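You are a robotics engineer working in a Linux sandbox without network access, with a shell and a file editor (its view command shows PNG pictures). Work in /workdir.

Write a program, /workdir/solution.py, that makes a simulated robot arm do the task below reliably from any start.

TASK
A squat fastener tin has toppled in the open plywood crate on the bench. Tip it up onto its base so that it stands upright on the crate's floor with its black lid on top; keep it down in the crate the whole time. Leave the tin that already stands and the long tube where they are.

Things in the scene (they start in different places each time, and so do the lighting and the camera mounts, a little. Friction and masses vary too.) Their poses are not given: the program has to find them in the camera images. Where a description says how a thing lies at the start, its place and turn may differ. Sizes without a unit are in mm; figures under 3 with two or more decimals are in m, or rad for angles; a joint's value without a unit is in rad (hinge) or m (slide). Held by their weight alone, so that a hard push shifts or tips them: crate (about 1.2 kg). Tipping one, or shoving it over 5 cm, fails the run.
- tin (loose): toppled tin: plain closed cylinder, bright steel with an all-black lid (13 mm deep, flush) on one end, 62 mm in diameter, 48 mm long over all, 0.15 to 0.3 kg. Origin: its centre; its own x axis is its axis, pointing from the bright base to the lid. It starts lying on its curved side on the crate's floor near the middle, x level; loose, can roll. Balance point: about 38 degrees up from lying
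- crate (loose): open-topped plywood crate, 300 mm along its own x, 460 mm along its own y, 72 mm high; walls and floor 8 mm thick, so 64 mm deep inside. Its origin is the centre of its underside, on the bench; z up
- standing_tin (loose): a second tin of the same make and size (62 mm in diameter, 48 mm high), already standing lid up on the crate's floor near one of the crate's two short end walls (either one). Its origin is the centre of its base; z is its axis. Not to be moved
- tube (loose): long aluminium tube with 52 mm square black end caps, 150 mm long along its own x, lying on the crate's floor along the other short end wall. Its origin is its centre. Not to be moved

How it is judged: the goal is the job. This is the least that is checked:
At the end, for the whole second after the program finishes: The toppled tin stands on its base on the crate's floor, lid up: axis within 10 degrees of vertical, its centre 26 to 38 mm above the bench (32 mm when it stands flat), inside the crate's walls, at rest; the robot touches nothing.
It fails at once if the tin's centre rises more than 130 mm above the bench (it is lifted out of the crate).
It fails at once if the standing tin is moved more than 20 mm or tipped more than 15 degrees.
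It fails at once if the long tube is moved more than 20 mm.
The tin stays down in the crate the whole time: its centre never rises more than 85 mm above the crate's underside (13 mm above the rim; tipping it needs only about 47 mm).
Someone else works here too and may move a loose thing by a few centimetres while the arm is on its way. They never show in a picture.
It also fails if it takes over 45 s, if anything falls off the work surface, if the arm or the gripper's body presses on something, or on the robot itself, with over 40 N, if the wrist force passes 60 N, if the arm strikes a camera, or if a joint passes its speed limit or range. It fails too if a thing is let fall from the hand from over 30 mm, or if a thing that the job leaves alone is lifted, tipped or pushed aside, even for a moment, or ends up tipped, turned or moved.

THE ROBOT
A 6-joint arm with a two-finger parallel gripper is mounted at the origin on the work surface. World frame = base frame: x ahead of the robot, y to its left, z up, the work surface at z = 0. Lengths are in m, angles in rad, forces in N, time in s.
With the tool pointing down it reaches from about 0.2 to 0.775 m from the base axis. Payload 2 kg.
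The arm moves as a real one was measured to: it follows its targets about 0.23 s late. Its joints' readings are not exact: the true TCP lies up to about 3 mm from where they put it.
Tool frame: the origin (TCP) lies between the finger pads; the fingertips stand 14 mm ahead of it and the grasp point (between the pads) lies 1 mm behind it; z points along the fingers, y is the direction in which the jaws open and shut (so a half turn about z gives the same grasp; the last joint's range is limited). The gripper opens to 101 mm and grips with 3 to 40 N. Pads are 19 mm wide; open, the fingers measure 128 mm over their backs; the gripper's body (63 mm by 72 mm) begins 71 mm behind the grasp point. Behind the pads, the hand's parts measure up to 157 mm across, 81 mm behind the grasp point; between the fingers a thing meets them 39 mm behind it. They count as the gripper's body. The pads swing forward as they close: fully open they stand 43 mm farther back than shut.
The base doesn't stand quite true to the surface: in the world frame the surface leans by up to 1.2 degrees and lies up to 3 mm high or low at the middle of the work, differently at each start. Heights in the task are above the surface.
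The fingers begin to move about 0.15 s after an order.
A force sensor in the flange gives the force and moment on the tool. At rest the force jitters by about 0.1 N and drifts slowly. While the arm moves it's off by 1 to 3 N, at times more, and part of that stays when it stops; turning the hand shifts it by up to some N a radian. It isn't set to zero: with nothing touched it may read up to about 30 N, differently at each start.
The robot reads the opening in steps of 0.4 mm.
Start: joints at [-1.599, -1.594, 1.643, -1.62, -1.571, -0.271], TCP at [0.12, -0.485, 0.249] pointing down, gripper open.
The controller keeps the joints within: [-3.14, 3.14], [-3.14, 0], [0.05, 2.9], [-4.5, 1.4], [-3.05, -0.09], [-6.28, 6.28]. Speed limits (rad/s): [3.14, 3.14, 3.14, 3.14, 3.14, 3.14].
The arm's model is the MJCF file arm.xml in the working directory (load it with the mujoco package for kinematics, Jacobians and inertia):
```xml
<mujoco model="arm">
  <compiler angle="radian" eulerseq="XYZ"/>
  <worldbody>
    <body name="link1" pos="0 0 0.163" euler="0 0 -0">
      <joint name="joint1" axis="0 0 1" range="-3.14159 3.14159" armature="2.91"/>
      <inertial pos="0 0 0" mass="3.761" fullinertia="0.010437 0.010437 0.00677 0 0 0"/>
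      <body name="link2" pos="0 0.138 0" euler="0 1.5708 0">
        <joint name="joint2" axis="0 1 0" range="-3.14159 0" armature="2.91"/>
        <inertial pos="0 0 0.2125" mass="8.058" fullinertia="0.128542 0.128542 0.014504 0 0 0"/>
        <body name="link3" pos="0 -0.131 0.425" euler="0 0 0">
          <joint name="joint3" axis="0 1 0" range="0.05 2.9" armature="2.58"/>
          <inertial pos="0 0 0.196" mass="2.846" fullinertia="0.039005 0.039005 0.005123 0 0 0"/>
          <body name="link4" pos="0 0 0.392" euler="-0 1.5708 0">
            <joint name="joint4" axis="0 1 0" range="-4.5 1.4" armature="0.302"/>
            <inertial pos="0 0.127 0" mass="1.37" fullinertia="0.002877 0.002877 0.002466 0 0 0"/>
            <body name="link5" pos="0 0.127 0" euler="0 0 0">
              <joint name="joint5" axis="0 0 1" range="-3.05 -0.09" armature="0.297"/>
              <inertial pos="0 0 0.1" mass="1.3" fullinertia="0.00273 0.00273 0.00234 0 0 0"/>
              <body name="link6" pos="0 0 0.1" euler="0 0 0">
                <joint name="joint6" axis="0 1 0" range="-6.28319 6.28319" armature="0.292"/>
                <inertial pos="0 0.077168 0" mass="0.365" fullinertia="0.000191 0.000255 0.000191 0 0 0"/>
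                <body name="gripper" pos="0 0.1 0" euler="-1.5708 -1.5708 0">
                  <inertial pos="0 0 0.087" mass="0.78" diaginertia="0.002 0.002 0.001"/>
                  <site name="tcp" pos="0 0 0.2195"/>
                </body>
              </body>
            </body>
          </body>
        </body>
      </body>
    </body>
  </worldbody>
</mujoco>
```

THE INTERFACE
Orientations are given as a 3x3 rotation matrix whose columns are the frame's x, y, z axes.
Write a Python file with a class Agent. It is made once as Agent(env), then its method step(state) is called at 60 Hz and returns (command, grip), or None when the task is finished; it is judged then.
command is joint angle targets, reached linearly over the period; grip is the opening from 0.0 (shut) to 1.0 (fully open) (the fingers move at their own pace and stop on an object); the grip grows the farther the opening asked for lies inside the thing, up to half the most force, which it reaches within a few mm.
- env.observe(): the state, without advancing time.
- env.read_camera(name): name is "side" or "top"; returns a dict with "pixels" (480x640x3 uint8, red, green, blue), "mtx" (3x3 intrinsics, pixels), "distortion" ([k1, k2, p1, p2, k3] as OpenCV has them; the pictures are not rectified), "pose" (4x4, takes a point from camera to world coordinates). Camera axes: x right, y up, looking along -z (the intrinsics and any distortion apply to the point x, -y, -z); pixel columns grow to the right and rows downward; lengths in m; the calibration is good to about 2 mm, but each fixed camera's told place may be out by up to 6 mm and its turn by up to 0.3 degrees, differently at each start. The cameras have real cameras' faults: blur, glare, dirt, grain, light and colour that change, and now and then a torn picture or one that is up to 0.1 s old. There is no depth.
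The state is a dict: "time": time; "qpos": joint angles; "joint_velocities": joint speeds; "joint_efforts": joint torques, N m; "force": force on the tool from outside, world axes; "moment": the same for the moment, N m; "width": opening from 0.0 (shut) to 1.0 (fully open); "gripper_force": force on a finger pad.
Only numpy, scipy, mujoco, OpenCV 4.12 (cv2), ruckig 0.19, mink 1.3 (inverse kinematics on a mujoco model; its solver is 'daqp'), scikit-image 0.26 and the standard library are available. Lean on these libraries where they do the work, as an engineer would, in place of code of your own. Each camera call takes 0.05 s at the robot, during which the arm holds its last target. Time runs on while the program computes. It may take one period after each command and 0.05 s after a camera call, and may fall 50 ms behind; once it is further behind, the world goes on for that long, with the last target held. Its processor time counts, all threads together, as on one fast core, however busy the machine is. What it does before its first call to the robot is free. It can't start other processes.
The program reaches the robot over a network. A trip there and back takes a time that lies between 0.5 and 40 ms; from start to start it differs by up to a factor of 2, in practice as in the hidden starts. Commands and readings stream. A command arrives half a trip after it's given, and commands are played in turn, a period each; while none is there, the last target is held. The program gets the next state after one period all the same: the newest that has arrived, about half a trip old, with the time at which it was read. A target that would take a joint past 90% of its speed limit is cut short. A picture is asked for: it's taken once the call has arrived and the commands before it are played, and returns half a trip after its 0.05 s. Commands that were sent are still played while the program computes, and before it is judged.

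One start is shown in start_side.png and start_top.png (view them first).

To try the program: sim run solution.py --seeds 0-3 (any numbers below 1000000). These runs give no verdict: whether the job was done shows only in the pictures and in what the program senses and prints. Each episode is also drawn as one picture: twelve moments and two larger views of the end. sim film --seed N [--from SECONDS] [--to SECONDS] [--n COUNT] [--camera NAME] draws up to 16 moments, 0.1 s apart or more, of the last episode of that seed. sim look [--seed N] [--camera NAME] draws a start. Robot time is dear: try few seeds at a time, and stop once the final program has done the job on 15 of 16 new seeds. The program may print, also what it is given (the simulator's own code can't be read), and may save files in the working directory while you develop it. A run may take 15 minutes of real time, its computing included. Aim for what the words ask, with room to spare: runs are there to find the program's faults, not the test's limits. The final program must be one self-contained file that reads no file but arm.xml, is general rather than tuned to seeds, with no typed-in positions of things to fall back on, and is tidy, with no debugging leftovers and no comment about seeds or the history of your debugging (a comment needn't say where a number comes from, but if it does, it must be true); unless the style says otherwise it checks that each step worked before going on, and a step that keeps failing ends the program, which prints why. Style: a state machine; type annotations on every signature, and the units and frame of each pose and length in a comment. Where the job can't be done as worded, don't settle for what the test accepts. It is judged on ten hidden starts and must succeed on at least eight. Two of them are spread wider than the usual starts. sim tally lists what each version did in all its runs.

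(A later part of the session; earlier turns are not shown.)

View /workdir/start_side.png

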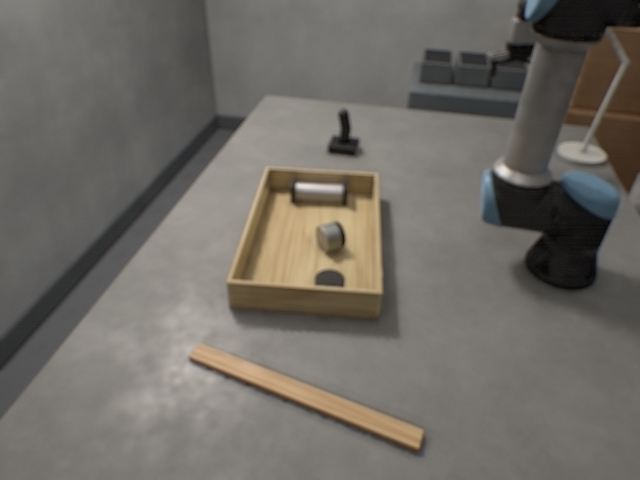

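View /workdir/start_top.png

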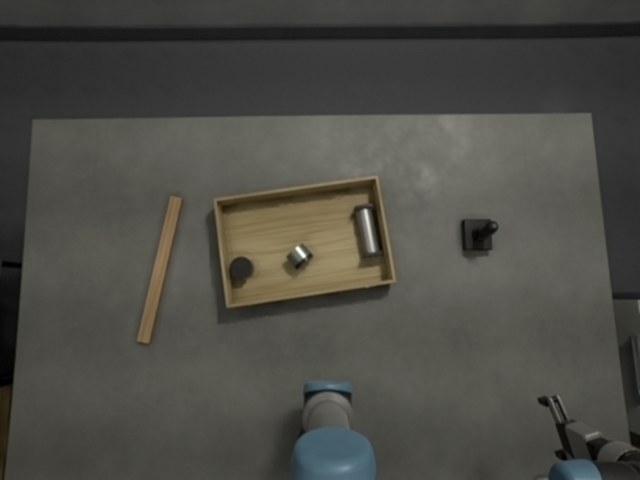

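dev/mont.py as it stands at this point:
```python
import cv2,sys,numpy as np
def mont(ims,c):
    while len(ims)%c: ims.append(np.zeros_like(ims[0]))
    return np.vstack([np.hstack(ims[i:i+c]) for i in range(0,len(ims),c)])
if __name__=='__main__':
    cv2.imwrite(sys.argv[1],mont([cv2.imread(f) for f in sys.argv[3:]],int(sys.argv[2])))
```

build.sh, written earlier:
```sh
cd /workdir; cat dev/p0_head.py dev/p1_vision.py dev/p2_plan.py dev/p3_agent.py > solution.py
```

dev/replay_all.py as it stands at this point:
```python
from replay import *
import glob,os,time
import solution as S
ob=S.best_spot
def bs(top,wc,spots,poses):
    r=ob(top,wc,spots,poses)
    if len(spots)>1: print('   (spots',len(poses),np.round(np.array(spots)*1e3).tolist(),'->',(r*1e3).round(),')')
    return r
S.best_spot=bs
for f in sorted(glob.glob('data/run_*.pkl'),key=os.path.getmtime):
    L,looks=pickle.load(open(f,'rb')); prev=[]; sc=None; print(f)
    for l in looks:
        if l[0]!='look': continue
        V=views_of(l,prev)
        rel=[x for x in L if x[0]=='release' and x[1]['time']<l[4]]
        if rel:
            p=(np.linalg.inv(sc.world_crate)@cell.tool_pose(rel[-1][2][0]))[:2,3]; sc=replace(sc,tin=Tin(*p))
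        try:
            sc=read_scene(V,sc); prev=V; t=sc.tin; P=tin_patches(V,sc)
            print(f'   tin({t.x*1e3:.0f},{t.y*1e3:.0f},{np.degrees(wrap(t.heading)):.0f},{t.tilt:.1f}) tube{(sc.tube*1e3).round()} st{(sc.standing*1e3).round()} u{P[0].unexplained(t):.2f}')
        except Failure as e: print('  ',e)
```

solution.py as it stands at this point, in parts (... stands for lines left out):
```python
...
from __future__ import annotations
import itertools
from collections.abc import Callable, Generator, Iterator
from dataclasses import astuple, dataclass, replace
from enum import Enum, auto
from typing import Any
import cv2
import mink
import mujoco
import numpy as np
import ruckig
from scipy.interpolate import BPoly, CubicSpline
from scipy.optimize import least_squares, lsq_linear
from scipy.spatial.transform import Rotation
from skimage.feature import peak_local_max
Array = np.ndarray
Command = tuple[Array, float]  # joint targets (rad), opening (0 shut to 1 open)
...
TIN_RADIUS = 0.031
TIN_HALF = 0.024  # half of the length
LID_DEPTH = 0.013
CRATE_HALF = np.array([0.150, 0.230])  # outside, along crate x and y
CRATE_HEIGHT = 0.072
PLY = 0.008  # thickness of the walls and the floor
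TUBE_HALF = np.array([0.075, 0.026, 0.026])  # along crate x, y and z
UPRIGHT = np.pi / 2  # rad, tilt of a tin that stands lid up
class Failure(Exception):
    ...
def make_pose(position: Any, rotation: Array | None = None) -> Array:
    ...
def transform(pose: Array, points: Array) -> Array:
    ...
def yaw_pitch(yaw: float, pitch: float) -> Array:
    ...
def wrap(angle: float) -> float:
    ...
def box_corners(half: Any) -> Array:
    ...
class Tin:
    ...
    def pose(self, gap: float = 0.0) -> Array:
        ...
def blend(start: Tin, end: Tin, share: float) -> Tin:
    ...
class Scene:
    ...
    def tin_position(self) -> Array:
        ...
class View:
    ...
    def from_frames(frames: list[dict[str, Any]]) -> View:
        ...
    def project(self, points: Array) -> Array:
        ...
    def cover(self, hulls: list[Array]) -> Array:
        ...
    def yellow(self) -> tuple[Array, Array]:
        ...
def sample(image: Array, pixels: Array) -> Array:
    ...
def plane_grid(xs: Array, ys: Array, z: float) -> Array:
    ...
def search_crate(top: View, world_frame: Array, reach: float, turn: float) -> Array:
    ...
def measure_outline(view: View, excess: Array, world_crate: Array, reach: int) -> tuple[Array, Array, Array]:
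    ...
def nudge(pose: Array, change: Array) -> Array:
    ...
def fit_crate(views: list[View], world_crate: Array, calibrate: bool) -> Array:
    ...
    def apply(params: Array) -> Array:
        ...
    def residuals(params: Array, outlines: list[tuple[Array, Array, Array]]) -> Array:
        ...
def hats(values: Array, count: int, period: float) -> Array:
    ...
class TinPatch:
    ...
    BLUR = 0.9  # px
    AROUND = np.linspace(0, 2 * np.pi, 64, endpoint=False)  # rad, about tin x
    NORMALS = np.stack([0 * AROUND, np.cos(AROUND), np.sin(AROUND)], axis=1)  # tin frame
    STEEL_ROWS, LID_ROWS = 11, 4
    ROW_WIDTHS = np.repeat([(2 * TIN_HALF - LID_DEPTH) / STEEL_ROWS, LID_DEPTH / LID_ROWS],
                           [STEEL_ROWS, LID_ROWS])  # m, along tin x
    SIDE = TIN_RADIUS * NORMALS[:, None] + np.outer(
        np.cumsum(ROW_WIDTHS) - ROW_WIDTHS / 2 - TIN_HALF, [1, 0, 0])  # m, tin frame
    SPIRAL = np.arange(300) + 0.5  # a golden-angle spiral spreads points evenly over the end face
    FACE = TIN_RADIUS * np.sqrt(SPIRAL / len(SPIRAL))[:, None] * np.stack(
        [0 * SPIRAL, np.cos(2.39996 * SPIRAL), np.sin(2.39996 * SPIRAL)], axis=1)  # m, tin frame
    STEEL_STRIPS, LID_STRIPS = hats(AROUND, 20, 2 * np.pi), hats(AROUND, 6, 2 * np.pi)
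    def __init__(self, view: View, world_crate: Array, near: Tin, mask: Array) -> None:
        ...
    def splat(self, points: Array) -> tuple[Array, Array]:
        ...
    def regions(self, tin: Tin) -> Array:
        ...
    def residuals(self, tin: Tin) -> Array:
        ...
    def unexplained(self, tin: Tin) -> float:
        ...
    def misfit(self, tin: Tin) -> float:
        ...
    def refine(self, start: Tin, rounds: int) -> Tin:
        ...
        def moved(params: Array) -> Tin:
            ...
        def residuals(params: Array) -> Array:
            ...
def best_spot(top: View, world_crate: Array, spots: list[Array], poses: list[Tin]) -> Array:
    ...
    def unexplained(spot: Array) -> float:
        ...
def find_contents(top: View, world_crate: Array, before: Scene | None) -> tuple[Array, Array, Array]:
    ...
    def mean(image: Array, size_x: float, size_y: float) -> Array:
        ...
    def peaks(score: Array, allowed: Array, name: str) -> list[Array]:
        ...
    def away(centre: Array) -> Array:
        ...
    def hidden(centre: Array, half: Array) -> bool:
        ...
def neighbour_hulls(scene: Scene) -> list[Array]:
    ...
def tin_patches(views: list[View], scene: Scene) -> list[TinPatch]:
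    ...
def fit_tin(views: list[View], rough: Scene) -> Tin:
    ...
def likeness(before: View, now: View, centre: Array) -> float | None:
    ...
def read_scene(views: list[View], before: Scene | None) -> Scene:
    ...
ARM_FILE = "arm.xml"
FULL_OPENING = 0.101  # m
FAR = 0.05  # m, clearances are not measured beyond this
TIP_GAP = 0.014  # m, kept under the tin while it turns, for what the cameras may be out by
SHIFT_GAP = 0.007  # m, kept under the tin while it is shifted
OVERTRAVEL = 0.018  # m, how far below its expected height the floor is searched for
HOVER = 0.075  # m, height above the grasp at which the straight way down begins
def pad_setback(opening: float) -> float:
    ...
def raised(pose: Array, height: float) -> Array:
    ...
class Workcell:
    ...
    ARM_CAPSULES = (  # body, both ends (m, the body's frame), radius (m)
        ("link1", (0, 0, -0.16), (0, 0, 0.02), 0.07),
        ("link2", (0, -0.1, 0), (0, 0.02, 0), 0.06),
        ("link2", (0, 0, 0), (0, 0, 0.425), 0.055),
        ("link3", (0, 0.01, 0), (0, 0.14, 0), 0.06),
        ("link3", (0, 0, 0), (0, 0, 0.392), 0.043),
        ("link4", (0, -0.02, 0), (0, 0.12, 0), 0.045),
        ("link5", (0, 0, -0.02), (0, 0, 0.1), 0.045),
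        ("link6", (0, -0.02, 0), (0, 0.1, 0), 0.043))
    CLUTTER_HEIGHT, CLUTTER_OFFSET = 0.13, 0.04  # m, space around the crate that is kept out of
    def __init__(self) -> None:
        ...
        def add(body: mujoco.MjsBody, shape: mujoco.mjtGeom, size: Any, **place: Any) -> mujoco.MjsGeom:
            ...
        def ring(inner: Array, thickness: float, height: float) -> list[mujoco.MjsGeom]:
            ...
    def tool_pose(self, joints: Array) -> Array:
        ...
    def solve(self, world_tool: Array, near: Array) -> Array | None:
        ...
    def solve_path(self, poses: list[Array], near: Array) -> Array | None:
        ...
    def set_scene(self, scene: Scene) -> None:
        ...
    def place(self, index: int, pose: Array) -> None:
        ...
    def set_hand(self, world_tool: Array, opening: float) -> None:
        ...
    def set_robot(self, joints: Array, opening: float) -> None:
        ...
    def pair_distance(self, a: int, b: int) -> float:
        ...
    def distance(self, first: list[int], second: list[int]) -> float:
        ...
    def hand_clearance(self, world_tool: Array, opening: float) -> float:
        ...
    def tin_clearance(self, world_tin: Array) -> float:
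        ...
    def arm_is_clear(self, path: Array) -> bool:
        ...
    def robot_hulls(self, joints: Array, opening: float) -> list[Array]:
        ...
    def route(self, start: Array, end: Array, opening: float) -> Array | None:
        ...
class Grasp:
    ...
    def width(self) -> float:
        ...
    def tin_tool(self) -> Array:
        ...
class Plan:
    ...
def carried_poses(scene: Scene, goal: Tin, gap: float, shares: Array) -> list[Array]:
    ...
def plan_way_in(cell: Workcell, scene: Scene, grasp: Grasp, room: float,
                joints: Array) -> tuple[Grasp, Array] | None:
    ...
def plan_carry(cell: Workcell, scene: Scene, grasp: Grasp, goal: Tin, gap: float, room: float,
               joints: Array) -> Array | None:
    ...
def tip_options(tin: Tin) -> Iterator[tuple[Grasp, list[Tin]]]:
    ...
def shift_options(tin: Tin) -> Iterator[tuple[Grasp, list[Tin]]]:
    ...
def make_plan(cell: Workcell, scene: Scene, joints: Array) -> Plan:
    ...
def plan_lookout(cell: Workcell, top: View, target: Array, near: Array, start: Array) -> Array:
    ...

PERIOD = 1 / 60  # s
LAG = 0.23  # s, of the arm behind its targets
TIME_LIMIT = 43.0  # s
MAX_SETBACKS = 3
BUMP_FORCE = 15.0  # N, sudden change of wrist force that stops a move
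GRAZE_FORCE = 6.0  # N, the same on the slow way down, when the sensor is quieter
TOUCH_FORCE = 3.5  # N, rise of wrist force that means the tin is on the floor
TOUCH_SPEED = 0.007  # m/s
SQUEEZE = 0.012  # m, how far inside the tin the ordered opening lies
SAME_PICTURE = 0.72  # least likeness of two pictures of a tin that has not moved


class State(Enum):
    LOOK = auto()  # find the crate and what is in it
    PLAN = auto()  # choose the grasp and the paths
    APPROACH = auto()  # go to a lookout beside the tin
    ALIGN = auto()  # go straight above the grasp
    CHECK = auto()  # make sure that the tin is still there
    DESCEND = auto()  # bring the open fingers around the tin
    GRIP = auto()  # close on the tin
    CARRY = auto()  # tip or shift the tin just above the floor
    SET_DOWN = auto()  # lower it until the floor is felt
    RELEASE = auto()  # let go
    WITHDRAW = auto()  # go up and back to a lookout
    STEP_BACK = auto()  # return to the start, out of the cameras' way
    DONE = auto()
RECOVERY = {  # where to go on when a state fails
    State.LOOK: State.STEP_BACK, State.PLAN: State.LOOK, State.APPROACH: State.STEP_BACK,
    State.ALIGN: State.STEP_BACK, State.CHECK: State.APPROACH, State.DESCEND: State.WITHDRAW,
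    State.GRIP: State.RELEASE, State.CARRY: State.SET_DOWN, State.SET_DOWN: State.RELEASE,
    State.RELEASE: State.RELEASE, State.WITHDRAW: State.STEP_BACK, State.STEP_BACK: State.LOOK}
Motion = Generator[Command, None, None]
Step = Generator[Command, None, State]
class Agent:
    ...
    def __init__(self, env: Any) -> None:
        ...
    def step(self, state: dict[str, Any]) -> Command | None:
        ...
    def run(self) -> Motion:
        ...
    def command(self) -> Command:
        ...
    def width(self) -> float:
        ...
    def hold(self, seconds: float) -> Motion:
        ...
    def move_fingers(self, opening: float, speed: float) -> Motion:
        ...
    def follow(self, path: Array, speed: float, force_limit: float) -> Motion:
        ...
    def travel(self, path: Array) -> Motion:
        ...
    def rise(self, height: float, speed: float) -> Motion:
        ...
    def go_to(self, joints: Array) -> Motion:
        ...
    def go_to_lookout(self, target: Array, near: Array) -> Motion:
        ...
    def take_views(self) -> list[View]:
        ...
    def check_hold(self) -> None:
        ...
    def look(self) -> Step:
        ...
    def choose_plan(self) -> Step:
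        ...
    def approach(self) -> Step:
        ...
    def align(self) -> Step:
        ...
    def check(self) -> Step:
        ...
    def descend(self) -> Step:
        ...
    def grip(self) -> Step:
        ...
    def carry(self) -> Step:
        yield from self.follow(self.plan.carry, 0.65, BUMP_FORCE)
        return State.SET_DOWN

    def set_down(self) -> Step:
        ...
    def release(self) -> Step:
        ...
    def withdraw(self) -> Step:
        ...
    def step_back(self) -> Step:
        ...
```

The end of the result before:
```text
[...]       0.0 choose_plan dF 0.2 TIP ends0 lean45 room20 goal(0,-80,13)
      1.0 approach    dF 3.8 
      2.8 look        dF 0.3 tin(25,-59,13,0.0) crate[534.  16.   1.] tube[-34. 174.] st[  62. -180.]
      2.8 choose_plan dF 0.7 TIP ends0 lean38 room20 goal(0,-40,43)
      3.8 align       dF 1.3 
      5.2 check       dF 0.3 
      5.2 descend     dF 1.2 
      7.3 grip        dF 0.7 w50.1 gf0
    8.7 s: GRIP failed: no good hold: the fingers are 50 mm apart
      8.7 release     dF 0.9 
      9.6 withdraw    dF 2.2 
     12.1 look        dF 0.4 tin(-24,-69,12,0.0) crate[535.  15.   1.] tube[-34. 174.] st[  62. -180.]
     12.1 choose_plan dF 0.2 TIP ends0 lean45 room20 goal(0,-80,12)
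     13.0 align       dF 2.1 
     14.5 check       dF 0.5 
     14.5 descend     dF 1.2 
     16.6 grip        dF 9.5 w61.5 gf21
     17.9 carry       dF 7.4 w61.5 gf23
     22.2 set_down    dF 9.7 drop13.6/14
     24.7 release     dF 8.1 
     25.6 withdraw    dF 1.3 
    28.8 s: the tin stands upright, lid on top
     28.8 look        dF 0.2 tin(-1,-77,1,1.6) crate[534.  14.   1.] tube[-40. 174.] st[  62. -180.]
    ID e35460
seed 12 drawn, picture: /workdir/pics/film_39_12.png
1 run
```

```bash
cd /workdir; grep -E "^\s*(def|class) " solution.py | awk '{print $2}' | cut -d'(' -f1 | sort | uniq -d; python - <<'E'
import pickle,glob,numpy as np,itertools,collections,ast
M=collections.defaultdict(list)
for f in glob.glob('data/run_*.pkl'):
    L,_=pickle.load(open(f,'rb'))
    for k,g in itertools.groupby(L,key=lambda l:l[0]):
        F=np.array([l[1]['force'] for l in g]); u=F[0].copy(); m=0
        if k=='set_down': F=F[:-25]
        for x in F: d=x-u; u+=d/60; m=max(m,d[2] if k=='set_down' else np.linalg.norm(d))
        M[k].append(m)
for k,v in M.items(): print(k,np.sort(v)[::-1][:4].round(1))
t=ast.parse(open('solution.py').read())
for n in ast.walk(t):
    if isinstance(n,ast.FunctionDef) and (n.returns is None or any(a.annotation is None and a.arg!='self' for a in n.args.args)): print('unannotated',n.name)
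E
sed -n 100,470p solution.py
```

```text
__init__
residuals
unexplained
width
look [0.9 0.5 0.5 0.4]
choose_plan [0 0 0 0]
approach [8.8 7.9 7.2 7.2]
descend [2.5 2.2 1.7 1.7]
grip [12.6 11.1 10.7 10.3]
carry [10.1  6.6  6.3  6.3]
set_down [0.9 0.8 0.8 0.8]
release [10.   9.2  8.1  7.7]
withdraw [2.3 2.2 2.  2. ]
align [3.7 2.2 2.1 1.7]
check [0 0 0 0]
step_back [5.6]

@dataclass(frozen=True)
class Scene:
    """What the cameras found."""

    world_crate: Array  # m, the crate's pose in the world frame
    tube: Array  # m, centre (x, y) in the crate frame
    standing: Array  # m, centre (x, y) of the other tin in the crate frame
    tin: Tin

    def tin_position(self) -> Array:
        """The tin's centre, m, world frame."""
        return (self.world_crate @ self.tin.pose())[:3, 3]


# ------------------------------------------------------------------------------------ vision


@dataclass
class View:
    """One camera's undistorted picture."""

    rgb: Array  # float32, 0 to 255
    mtx: Array  # intrinsics, px
    world_camera: Array  # camera frame: x right, y down, z ahead
    clear: Array  # float32, 1 where the robot does not hide the scene, else 0

    @staticmethod
    def from_frames(frames: list[dict[str, Any]]) -> View:
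        """Merge three frames by their median, which drops a torn one and thins the grain."""
        a, b, c = (frame["pixels"] for frame in frames)
        median = np.maximum(np.minimum(a, b), np.minimum(np.maximum(a, b), c))
        mtx = np.asarray(frames[0]["mtx"], float)
        rgb = cv2.undistort(median, mtx, np.asarray(frames[0]["distortion"], float))
        return View(rgb.astype(np.float32), mtx, frames[0]["pose"] @ np.diag([1, -1, -1, 1]),
                    np.ones(rgb.shape[:2], np.float32))

    def project(self, points: Array) -> Array:
        """Image coordinates (..., 2; px) of world points (..., 3; m)."""
        rays = (points - self.world_camera[:3, 3]) @ self.world_camera[:3, :3] @ self.mtx.T
        return rays[..., :2] / rays[..., 2:]

    def cover(self, hulls: list[Array]) -> Array:
        """Mask that is 0 on the convex hulls of these sets of world points (m), else 1."""
        mask = np.ones(self.rgb.shape[:2], np.uint8)
        for points in hulls:
            cv2.fillConvexPoly(mask, cv2.convexHull(np.rint(self.project(points)).astype(np.int32)), 0)
        return mask.astype(np.float32)

    def yellow(self) -> tuple[Array, Array]:
        """Excess of red and green over blue, zero on the grey bench: in grey levels, and as a
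        share of the brightness, which shadows hardly change."""
        warm, blue = (self.rgb[..., 0] + self.rgb[..., 1]) / 2, self.rgb[..., 2]
        cast = np.median((warm[::4, ::4] + 1) / (blue[::4, ::4] + 1))
        excess = cv2.GaussianBlur(warm - cast * blue, (0, 0), 0.8)
        return excess, excess / (cv2.GaussianBlur(warm, (0, 0), 0.8) + 10)


def sample(image: Array, pixels: Array) -> Array:
    """Interpolate an image at a grid of image coordinates (rows, columns, 2; px)."""
    return cv2.remap(image, pixels.astype(np.float32), None, cv2.INTER_LINEAR)


def plane_grid(xs: Array, ys: Array, z: float) -> Array:
    """Level grid of points (len(xs), len(ys), 3), m, in the frame of the arguments."""
    return np.stack(np.broadcast_arrays(xs[:, None], ys[None, :], z), axis=-1)


def search_crate(top: View, world_frame: Array, reach: float, turn: float) -> Array:
    """Rough world_crate: the pose that best encloses the plywood colour, within `reach` (m) and
    `turn` (rad) of a frame on the bench."""
    cell, border = 0.008, 40  # m, cells
    count = int(reach / cell) + border
    span = np.arange(-count, count + 1) * cell
    grid = plane_grid(span, span, CRATE_HEIGHT)  # m, in the given frame
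    pixels = top.project(transform(world_frame, grid))
    wood = (np.clip(sample(top.yellow()[1], pixels) / 0.04, 0, 2) - 1) * sample(top.clear, pixels)
    offsets = grid[count - border:count + border + 1, count - border:count + border + 1]
    best = (0.0, None)
    for yaw in np.arange(-turn, turn + 1e-6, np.radians(3)):
        outside = (np.abs(offsets @ yaw_pitch(yaw, 0))[..., :2] - CRATE_HALF).max(axis=-1)  # m
        template = (np.where(outside < 0, 1, -1) * (outside < 0.03)).astype(np.float32)
        score = cv2.matchTemplate(wood, template, cv2.TM_CCORR) / np.abs(template).sum()
        i, j = np.unravel_index(score.argmax(), score.shape)
        if score[i, j] > max(best[0], 0.2):
            best = (score[i, j], make_pose([span[i + border], span[j + border], 0], yaw_pitch(yaw, 0)))
    if best[1] is None:
        raise Failure("the crate is not to be seen")
    return world_frame @ best[1]


def measure_outline(view: View, excess: Array, world_crate: Array, reach: int) -> tuple[Array, Array, Array]:
    """Find the crate's outline within `reach` px of where it is expected. Returns points on it
    (m, crate frame), where they are seen (px), and the outline's outward normals in the image."""
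    corners = box_corners([*CRATE_HALF, CRATE_HEIGHT / 2]) + [0, 0, CRATE_HEIGHT / 2]
    image_corners = view.project(transform(world_crate, corners))
    order = cv2.convexHull(image_corners.astype(np.float32), returnPoints=False).ravel()
    points, normals = [], []
    for a, b in zip(order, np.roll(order, -1)):
        along = image_corners[b] - image_corners[a]
        count = int(np.linalg.norm(along) / 6)
        for share in np.linspace(0.1, 0.9, count if count > 2 else 0):
            points.append(corners[a] + share * (corners[b] - corners[a]))
            normals.append(np.array([along[1], -along[0]]) / np.linalg.norm(along))
    points, normals = np.array(points), np.array(normals)
    steps = np.arange(-reach, reach + 0.1, 0.25)  # px
    lines = view.project(transform(world_crate, points))[:, None] + steps[:, None] * normals[:, None]
    drop = sample(excess, lines - normals[:, None]) - sample(excess, lines + normals[:, None])
    clear = sample(view.clear, lines).min(axis=1) > 0.99
    good = clear & (drop.max(axis=1) > 0.3 * np.median(drop.max(axis=1)))
    return points[good], lines[np.arange(len(lines)), drop.argmax(axis=1)][good], normals[good]


def nudge(pose: Array, change: Array) -> Array:
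    """A pose shifted by change[:3] (m) and turned by change[3:] (rad) along its own axes."""
    return pose @ make_pose(change[:3], Rotation.from_rotvec(change[3:]).as_matrix())


def fit_crate(views: list[View], world_crate: Array, calibrate: bool) -> Array:
    """Fit world_crate to its outline in all views. With `calibrate`, the bench's height and lean
    and the views' camera poses are fitted too, each within what it may be out by."""
    loose = 1.0 if calibrate else 1e-3
    crate_spread = np.array([0.1, 0.1, 0.0025 * loose, 0.01 * loose, 0.01 * loose, 0.3])  # m, rad
    camera_spread = np.array([0.003] * 3 + [0.0025] * 3) * loose  # m, rad
    told = [view.world_camera for view in views]
    excesses = [view.yellow()[0] for view in views]

    def apply(params: Array) -> Array:
        """Set the camera poses and return world_crate; params are in units of their spreads."""
        for view, pose, own in zip(views, told, params[6:].reshape(-1, 7)):
            view.world_camera = nudge(pose, own[:6] * camera_spread)
        return nudge(world_crate, params[:6] * crate_spread)

    def residuals(params: Array, outlines: list[tuple[Array, Array, Array]]) -> Array:
        """Priors, then robust outline errors; each view's seventh parameter is edge blur, px."""
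        pose, parts = apply(params), [params]
        for view, (points, seen, normals), blur in zip(views, outlines, params[12::7]):
            error = ((view.project(transform(pose, points)) - seen) * normals).sum(axis=1) + 0.5 * blur
            parts.append(0.7 * error / (1 + error ** 2) ** 0.35)
        return np.concatenate(parts)

    params = np.zeros(6 + 7 * len(views))
    for reach in (10, 4):
        pose = apply(params)
        outlines = [measure_outline(v, e, pose, reach) for v, e in zip(views, excesses)]
        params = least_squares(residuals, params, args=(outlines,), method="lm", ftol=1e-4).x
    return apply(params)


def hats(values: Array, count: int, period: float) -> Array:
    """Weights (len(values), count) that interpolate linearly between knots spread over a period."""
    distance = np.abs((values[:, None] * count / period - np.arange(count) + count / 2) % count - count / 2)
    return np.maximum(0, 1 - distance).astype(np.float32)


class TinPatch:
    """The part of a view around the tin, and how well a tin in a given pose explains it.

    The tin is drawn as regions whose colours are unknown and found by linear least squares: the
    end face, strips along the steel and along the lid (they mirror their surroundings), and
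    sectors of floor around it (some lie in shadow)."""

    BLUR = 0.9  # px
    AROUND = np.linspace(0, 2 * np.pi, 64, endpoint=False)  # rad, about tin x
    NORMALS = np.stack([0 * AROUND, np.cos(AROUND), np.sin(AROUND)], axis=1)  # tin frame
    STEEL_ROWS, LID_ROWS = 11, 4
    ROW_WIDTHS = np.repeat([(2 * TIN_HALF - LID_DEPTH) / STEEL_ROWS, LID_DEPTH / LID_ROWS],
                           [STEEL_ROWS, LID_ROWS])  # m, along tin x
    SIDE = TIN_RADIUS * NORMALS[:, None] + np.outer(
        np.cumsum(ROW_WIDTHS) - ROW_WIDTHS / 2 - TIN_HALF, [1, 0, 0])  # m, tin frame
    SPIRAL = np.arange(300) + 0.5  # a golden-angle spiral spreads points evenly over the end face
    FACE = TIN_RADIUS * np.sqrt(SPIRAL / len(SPIRAL))[:, None] * np.stack(
        [0 * SPIRAL, np.cos(2.39996 * SPIRAL), np.sin(2.39996 * SPIRAL)], axis=1)  # m, tin frame
    STEEL_STRIPS, LID_STRIPS = hats(AROUND, 20, 2 * np.pi), hats(AROUND, 6, 2 * np.pi)

    def __init__(self, view: View, world_crate: Array, near: Tin, mask: Array) -> None:
        self.view, self.world_crate = view, world_crate
        centre = (world_crate @ near.pose())[:3, 3]  # m, world frame
        self.scale = view.mtx[0, 0] / (np.linalg.inv(view.world_camera) @ [*centre, 1])[2]  # px per m
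        radius = int(0.052 * self.scale)  # px
        u, v = np.rint(view.project(centre))
        span = np.arange(-radius, radius + 1, dtype=np.float32)
        self.us, self.vs = np.float32(u) + span, np.float32(v) + span
        pixels = np.stack(np.meshgrid(self.us, self.vs), axis=-1)
        du, dv = (axis.ravel() for axis in np.meshgrid(span, span))
        inside = np.hypot(du, dv) <= radius
        self.used = inside & (sample(mask, pixels).ravel() > 0.5)
        self.visible = self.used.sum() / inside.sum()
        self.sectors = hats(np.arctan2(dv, du)[self.used], 10, 2 * np.pi)
        red, green, blue = sample(view.rgb, pixels).reshape(-1, 3)[self.used].T
        warm = (red + green) / 2
        self.colours = np.stack([20 * np.sqrt((2 * warm + blue) / 3), 2 * (warm - blue)], axis=1)

    def splat(self, points: Array) -> tuple[Array, Array]:
        """Each world point's (m) blurred footprint along the patch's rows and columns."""
        pixels = self.view.project(points).astype(np.float32)
        return tuple(np.exp(np.maximum(-0.5 * ((axis - pixels[..., k, None]) / self.BLUR) ** 2, -20))
                     for k, axis in ((1, self.vs), (0, self.us)))

    def regions(self, tin: Tin) -> Array:
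        """How much of each used pixel each region covers (pixels, regions)."""
        world_tin = self.world_crate @ tin.pose()
        eye = np.linalg.inv(world_tin) @ self.view.world_camera  # the camera in the tin frame
        depth = -eye[:3, 3] @ eye[:3, 2]  # m
        gain = self.scale ** 2 / (2 * np.pi * self.BLUR ** 2) / depth
        facing = self.NORMALS @ eye[:3, 3] - TIN_RADIUS
        front = facing > 0
        rows, columns = self.splat(transform(world_tin, self.SIDE[front]))
        areas = np.outer(facing[front], self.ROW_WIDTHS) * TIN_RADIUS * self.AROUND[1] * gain
        rows = (rows * areas[..., None].astype(np.float32)).transpose(0, 2, 1)
        n = self.STEEL_ROWS
        steel = (rows[..., :n] @ columns[:, :n]).reshape(len(rows), -1).T @ self.STEEL_STRIPS[front]
        lid = (rows[..., n:] @ columns[:, n:]).reshape(len(rows), -1).T @ self.LID_STRIPS[front]
        rows, columns = self.splat(transform(world_tin, self.FACE + [np.sign(eye[0, 3]) * TIN_HALF, 0, 0]))
        area = max(abs(eye[0, 3]) - TIN_HALF, 0) * np.pi * TIN_RADIUS ** 2 / len(self.FACE) * gain
        face = (rows.T @ columns).reshape(-1, 1) * np.float32(area)
        body = np.hstack([face, steel, lid])[self.used]
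        return np.hstack([body, self.sectors * (1 - body.sum(axis=1, keepdims=True))])

    def residuals(self, tin: Tin) -> Array:
        """What a tin in this pose leaves unexplained, in grey levels."""
        regions = self.regions(tin).astype(float)
        normal = regions.T @ regions + 0.05 * np.eye(regions.shape[1])
        colours = self.colours - self.colours.mean(axis=0)
        return (colours - regions @ np.linalg.solve(normal, regions.T @ colours)).ravel()

    def unexplained(self, tin: Tin) -> float:
        """The squared residual with a tin in this pose, as a share of that with bare floor."""
        floor = self.colours - self.sectors @ np.linalg.lstsq(self.sectors, self.colours, rcond=None)[0]
        return float(np.sum(self.residuals(tin) ** 2) / np.sum(floor ** 2))

    def misfit(self, tin: Tin) -> float:
        """Log of the mean squared residual, lowered the darker the lid is against the steel."""
        regions = self.regions(tin)
        strips = self.STEEL_STRIPS.shape[1]
        steel = regions[:, 1:1 + strips].sum(axis=1)
        lid = regions[:, 1 + strips:1 + strips + self.LID_STRIPS.shape[1]].sum(axis=1)
        eye = np.linalg.inv(self.world_crate @ tin.pose()) @ self.view.world_camera
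        if eye[0, 3] > 0:
            lid += regions[:, 0]
        else:
            steel += regions[:, 0]
        shades = [np.average(self.colours[:, 0] + 1, weights=part ** 2 + 1e-3) for part in (lid, steel)]
        return float(np.log(np.mean(self.residuals(tin) ** 2) * (shades[0] / shades[1]) ** 2))

    def refine(self, start: Tin, rounds: int) -> Tin:
        """The best fit near `start`."""
        origin = np.array([start.x, start.y, start.heading])
        unit = np.array([0.01, 0.01, 0.3])  # m, m, rad, crate frame

        def moved(params: Array) -> Tin:
            """Parameters of 1 mean no change, so that relative difference steps have a size."""
            return Tin(*(origin + unit * (params - 1)), start.tilt)

        def residuals(params: Array) -> Array:
            return self.residuals(moved(params))

        return moved(least_squares(residuals, np.ones(3), diff_step=0.01, ftol=2e-3, max_nfev=rounds).x)


def best_spot(top: View, world_crate: Array, spots: list[Array], poses: list[Tin]) -> Array:
    """Of several spots (x, y; m, crate frame), the one that looks most like a tin in one of the
    given attitudes; lens flare can make a grey spot too."""
    def unexplained(spot: Array) -> float:
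        patch = TinPatch(top, world_crate, Tin(*spot), top.clear)
        if patch.visible < 0.5:
            return 1.0
        return min(patch.unexplained(patch.refine(replace(tin, x=spot[0], y=spot[1]), 4)) for tin in poses)

    return min(spots, key=unexplained) if len(spots) > 1 else spots[0]


def find_contents(top: View, world_crate: Array, before: Scene | None) -> tuple[Array, Array, Array]:
    """Centres (x, y; m, crate frame) of the tube, the standing tin and the toppled tin, found as
    grey patches on the plywood. With an earlier scene, the toppled tin is sought near its place
    there, and a neighbour that the robot hides keeps its place."""
    cell = 0.003  # m
    xs, ys = (np.arange(-half + PLY, half - PLY, cell) for half in CRATE_HALF)
    grid = plane_grid(xs, ys, PLY + 2 * TIN_HALF)
    pixels = top.project(transform(world_crate, grid))
    clear = sample(top.clear, pixels)
    washed_out = cv2.morphologyEx((sample(top.rgb, pixels)[..., 1] > 245).astype(np.uint8),
                                  cv2.MORPH_OPEN, np.ones((9, 9), np.uint8))
    yellow = sample(top.yellow()[1], pixels)
    wood = np.percentile(yellow[clear > 0.5], 75)
    grey = np.clip(1 - yellow / wood, 0, 1) * clear * (1 - washed_out)

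    def mean(image: Array, size_x: float, size_y: float) -> Array:
        """Running mean over a box (m, crate frame)."""
        size = (int(size_y / cell) | 1, int(size_x / cell) | 1)
        return cv2.blur(image, size, borderType=cv2.BORDER_CONSTANT)

    def peaks(score: Array, allowed: Array, name: str) -> list[Array]:
        """Up to three good allowed places (x, y; m, crate frame), the best first."""
        found = peak_local_max(np.where(allowed, score, 0), min_distance=12, threshold_abs=0.06,
                               threshold_rel=0.35, exclude_border=False, num_peaks=3)
        if len(found) == 0:
            raise Failure(f"the {name} is not to be seen")
        return [grid[i, j, :2] for i, j in found]

    def away(centre: Array) -> Array:
        """Each cell's distance from a point, m, crate frame."""
        return np.linalg.norm(grid[..., :2] - centre, axis=-1)

    def hidden(centre: Array, half: Array) -> bool:
        """Whether the robot hides any of this box (m, crate frame) or its surroundings."""
        return clear[(np.abs(grid[..., :2] - centre) < half + 0.02).all(axis=-1)].min() < 0.5

    bar = mean(grey, 0.145, 0.045) - mean(grey, 0.145, 0.100)
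    spot = mean(grey, 0.045, 0.045) - mean(grey, 0.100, 0.100)
    ends = grid[..., 1] / CRATE_HALF[1]  # -1 and 1 at the end walls
    fits = (np.abs(grid[..., :2]) < CRATE_HALF - PLY - TIN_HALF).all(axis=-1)
    upright = [Tin(0, 0, tilt=UPRIGHT)]
    if before and hidden(before.tube, TUBE_HALF[:2]):
        tube = before.tube
    else:
        tube = peaks(bar, (ends * np.sign(before.tube[1]) if before else np.abs(ends)) > 0.65, "tube")[0]
    if before and hidden(before.standing, np.full(2, TIN_RADIUS)):
        standing = before.standing
    else:
        spots = peaks(spot, fits & (ends * np.sign(tube[1]) < -0.68), "standing tin")
        standing = best_spot(top, world_crate, spots, upright)
    free = fits & (away(standing) > 0.05) & ((np.abs(grid[..., :2] - tube) - TUBE_HALF[:2]).max(axis=-1) > 0.02)
    if before:
        free &= away(np.array([before.tin.x, before.tin.y])) < 0.1
    lying = [Tin(0, 0, heading) for heading in np.radians(np.arange(0, 360, 45))]
    return tube, standing, best_spot(top, world_crate, peaks(spot, free, "toppled tin"), lying + upright)


def neighbour_hulls(scene: Scene) -> list[Array]:
    """Corners (m, world frame) of boxes around the tube and the standing tin."""
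    halves = (TUBE_HALF, np.array([TIN_RADIUS, TIN_RADIUS, TIN_HALF]))
    return [transform(scene.world_crate, box_corners(half) + [*centre, PLY + half[2]])
            for centre, half in zip((scene.tube, scene.standing), halves)]


def tin_patches(views: list[View], scene: Scene) -> list[TinPatch]:
    """Each view's patch around the scene's tin, without the robot and the tin's neighbours."""
    return [TinPatch(view, scene.world_crate, scene.tin, view.clear * view.cover(neighbour_hulls(scene)))
            for view in views]


def fit_tin(views: list[View], rough: Scene) -> Tin:
    """The tin's pose. The top view proposes poses; the side view, if clear, helps to choose."""
    top, side = tin_patches(views, rough)
    if top.visible < 0.75:
        raise Failure("the tin is hidden from the top camera")
    lying = sorted((top.refine(replace(rough.tin, heading=heading), 5)
                    for heading in np.radians(np.arange(0, 360, 30))), key=top.misfit)
    best = lying[0]
    top = tin_patches(views, replace(rough, tin=best))[0]
    slid = [Tin(best.x + slide * np.cos(best.heading), best.y + slide * np.sin(best.heading))
            for slide in (-0.005, 0.0, 0.005)]  # m, along the axis
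    starts = [min((top.refine(replace(tin, heading=heading), 6) for tin in slid), key=top.misfit)
              for heading in (best.heading, best.heading + np.pi)]
    starts += [tin for tin in lying if abs(np.sin(tin.heading - best.heading)) > 0.5][:1]
    starts += [replace(rough.tin, tilt=tilt) for tilt in (UPRIGHT, -UPRIGHT)]
    results = []
    for start in starts:
        tin = top.refine(start, 8)
        misfit, unexplained = top.misfit(tin), top.unexplained(tin)
        if side.visible > 0.7:
            other = side.refine(tin, 6)
            misfit += 0.4 * side.misfit(other)
            if np.hypot(other.x - tin.x, other.y - tin.y) < 0.015 and abs(other.heading - tin.heading) < 0.2:
                tin = blend(tin, other, 0.3)
        results.append((misfit, unexplained, tin))
    _, unexplained, tin = min(results, key=lambda result: result[0])
    if unexplained > 0.35:
        raise Failure("nothing in the crate looks like the toppled tin")
    return tin
```

```bash
cd /workdir; python - <<'E'
s=open('dev/p3_agent.py').read()
s=s.replace("TOUCH_FORCE =","CARRY_FORCE = 22.0  # N, the same for the carry, which starts with the tin pressed on the floor\nTOUCH_FORCE =",1).replace("carry, 0.65, BUMP_FORCE","carry, 0.65, CARRY_FORCE")
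open('dev/p3_agent.py','w').write(s)
E
sh dev/build.sh; sim run solution.py --seeds 200-207 | sed 's/(forces smoothed.*limit)//' | grep -v printed: | tee dev/final1.txt
```

```text
seed 200: ran (18.9 s, 1.08 s of it while the program computed)
  peaks : {'wrist_N': 6.44, 'joint_speed': 0.41}
    16.8 s: the tin stands upright, lid on top
seed 201: ran (19.88 s, 1.03 s of it while the program computed)
  peaks : {'wrist_N': 10.14, 'joint_speed': 0.41}
    17.7 s: the tin stands upright, lid on top
seed 202: ran (32.36 s, 1.57 s of it while the program computed)
  peaks : {'wrist_N': 11.5, 'joint_speed': 0.41}
    30.2 s: the tin stands upright, lid on top
seed 203: ran (33.74 s, 1.61 s of it while the program computed)
  peaks : {'wrist_N': 12.32, 'joint_speed': 0.41}
    31.7 s: the tin stands upright, lid on top
seed 204: ran (34.49 s, 1.77 s of it while the program computed)
  peaks : {'wrist_N': 9.38, 'joint_speed': 0.41}
    32.3 s: the tin stands upright, lid on top
seed 205: ran (21.69 s, 0.97 s of it while the program computed)
  peaks : {'wrist_N': 8.29, 'joint_speed': 0.41}
    19.6 s: the tin stands upright, lid on top
seed 206: ran (32.92 s, 1.5 s of it while the program computed)
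  peaks : {'wrist_N': 8.65, 'joint_speed': 0.41}
    30.7 s: the tin stands upright, lid on top
seed 207: ran (19.64 s, 1.16 s of it while the program computed)
  peaks : {'wrist_N': 8.8, 'joint_speed': 0.41}
    17.5 s: the tin stands upright, lid on top
seed 200 drawn, picture: /workdir/pics/film_47_200.png
seed 201 drawn, picture: /workdir/pics/film_47_201.png
seed 202 drawn, picture: /workdir/pics/film_47_202.png
seed 203 drawn, picture: /workdir/pics/film_47_203.png
seed 204 drawn, picture: /workdir/pics/film_47_204.png
seed 205 drawn, picture: /workdir/pics/film_47_205.png
seed 206 drawn, picture: /workdir/pics/film_47_206.png
seed 207 drawn, picture: /workdir/pics/film_47_207.png
8 run
```

```bash
cd /workdir; sim run solution.py --seeds 208-215 | sed 's/(forces smoothed.*limit)//' | grep -v printed: | tee dev/final2.txt
python - <<'E'
import cv2,glob,sys,numpy as np
sys.path.insert(0,'dev'); from mont import mont
ims=[]
for s in range(200,216):
    im=cv2.imread(glob.glob(f'pics/film_*_{s}.png')[0])
    a=cv2.resize(im[45:200,85:225],None,fx=1.7,fy=1.7); b=im[810:1073,140:450]; c=im[790:1053,770:1040]
    ims.append(np.hstack([a[:263],b,c]))
cv2.imwrite('dev/m.png',mont(ims,2))
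E
```

View /workdir/dev/m.png

```text
seed 208: ran (20.83 s, 1.08 s of it while the program computed)
  peaks : {'wrist_N': 5.63, 'joint_speed': 0.41}
    18.7 s: the tin stands upright, lid on top
seed 209: ran (21.42 s, 1.29 s of it while the program computed)
  peaks : {'wrist_N': 8.22, 'joint_speed': 0.41}
    19.2 s: the tin stands upright, lid on top
seed 210: ran (32.45 s, 1.36 s of it while the program computed)
  peaks : {'wrist_N': 6.11, 'joint_speed': 0.41}
    30.2 s: the tin stands upright, lid on top
seed 211: ran (34.23 s, 1.55 s of it while the program computed)
  peaks : {'wrist_N': 7.55, 'joint_speed': 0.41}
    32.0 s: the tin stands upright, lid on top
seed 212: ran (19.13 s, 1.05 s of it while the program computed)
  peaks : {'wrist_N': 8.13, 'joint_speed': 0.39}
    17.0 s: the tin stands upright, lid on top
seed 213: ran (20.12 s, 1.1 s of it while the program computed)
  peaks : {'wrist_N': 7.51, 'joint_speed': 0.41}
    18.0 s: the tin stands upright, lid on top
seed 214: ran (20.68 s, 1.07 s of it while the program computed)
  peaks : {'wrist_N': 10.73, 'joint_speed': 0.41}
    18.5 s: the tin stands upright, lid on top
seed 215: ran (33.34 s, 1.33 s of it while the program computed)
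  peaks : {'wrist_N': 8.82, 'joint_speed': 0.4}
    31.2 s: the tin stands upright, lid on top
seed 208 drawn, picture: /workdir/pics/film_55_208.png
seed 209 drawn, picture: /workdir/pics/film_55_209.png
seed 210 drawn, picture: /workdir/pics/film_55_210.png
seed 211 drawn, picture: /workdir/pics/film_55_211.png
seed 212 drawn, picture: /workdir/pics/film_55_212.png
seed 213 drawn, picture: /workdir/pics/film_55_213.png
seed 214 drawn, picture: /workdir/pics/film_55_214.png
seed 215 drawn, picture: /workdir/pics/film_55_215.png
8 run
```

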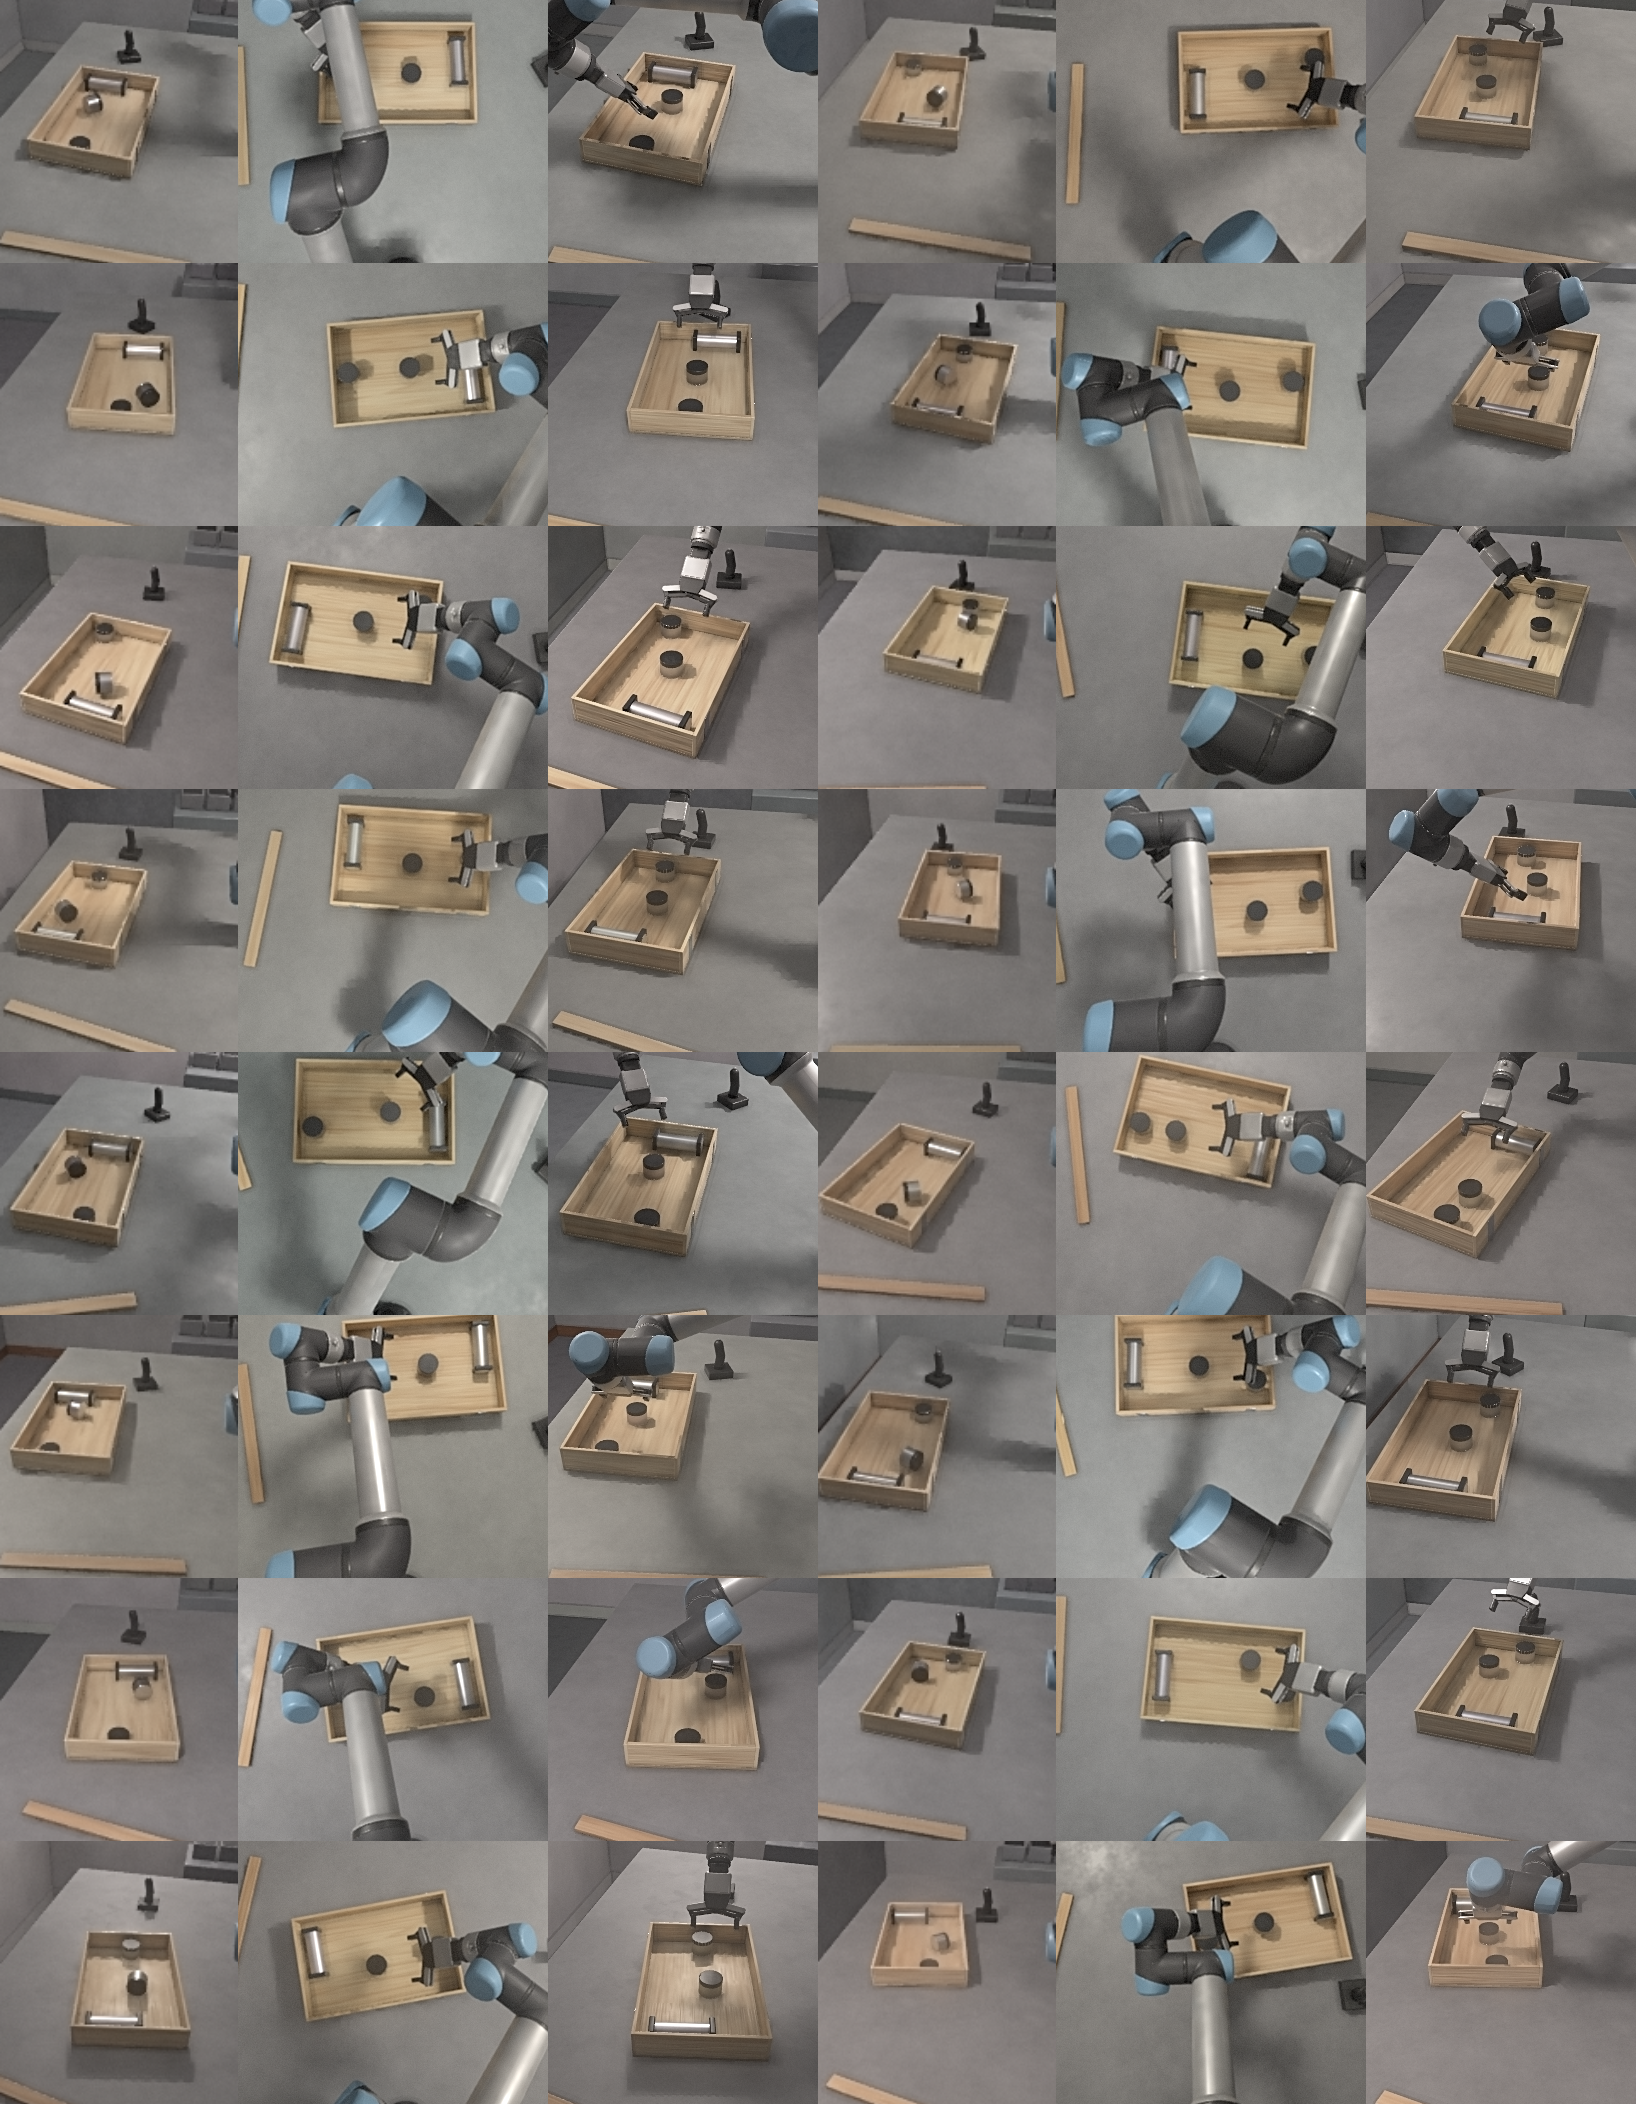

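```bash
cd /workdir; sim film --seed 204 --from 6.5 --to 29.5 --n 16 --camera side; cp $(ls -t pics/*.png | head -1) dev/m.png; sim tally | tail -40; grep -niE "seed|debug|pickle|TODO" solution.py
```

View /workdir/dev/m.png

```text
picture: /workdir/pics/part_0_204.png
version 1, dev/grab.py: 3 runs, on seeds 0-2; peak wrist force 0 N, highest fall 0 mm, largest shift of a thing to be left alone 0 mm
version 2, dev/grab.py: 13 runs, on seeds 3-15; peak wrist force 0 N, highest fall 0 mm, largest shift of a thing to be left alone 0 mm
version 3, dev/probe.py: 1 runs, on seeds 2; peak wrist force 47 N, highest fall 0 mm, largest shift of a thing to be left alone 0 mm
version 4, dev/probe2.py: 1 runs, on seeds 2; peak wrist force 2 N, highest fall 0 mm, largest shift of a thing to be left alone 0 mm
version 5, dev/logged.py: 1 runs, on seeds 1; peak wrist force 5 N, highest fall 0 mm, largest shift of a thing to be left alone 0 mm
version 6, dev/logged.py: 6 runs, on seeds 3-8; peak wrist force 7 N, highest fall 0 mm, largest shift of a thing to be left alone 0 mm
version 7, dev/logged.py: 8 runs, on seeds 7,9-15; peak wrist force 8 N, highest fall 0 mm, largest shift of a thing to be left alone 0 mm
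version 8, dev/logged.py: 4 runs, on seeds 1008,1029,1032,1048; peak wrist force 13 N, highest fall 0 mm, largest shift of a thing to be left alone 0 mm
version 9, dev/inj1.py: 1 runs, on seeds 0; peak wrist force 6 N, highest fall 0 mm, largest shift of a thing to be left alone 0 mm
version 10, dev/inj2.py: 1 runs, on seeds 12; peak wrist force 6 N, highest fall 0 mm, largest shift of a thing to be left alone 0 mm
version 11, solution.py as it stands: 16 runs, on seeds 200-215; peak wrist force 12 N, highest fall 0 mm, largest shift of a thing to be left alone 0 mm
```

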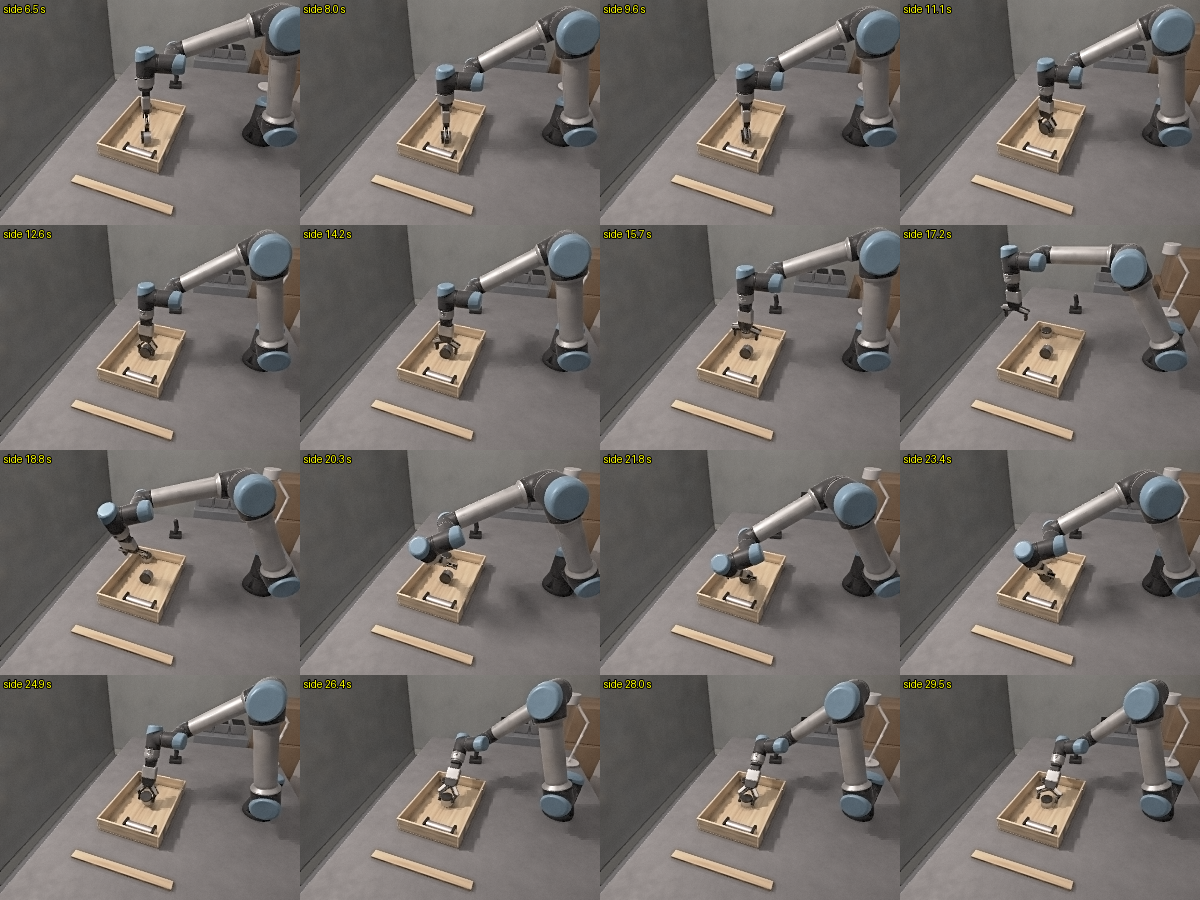

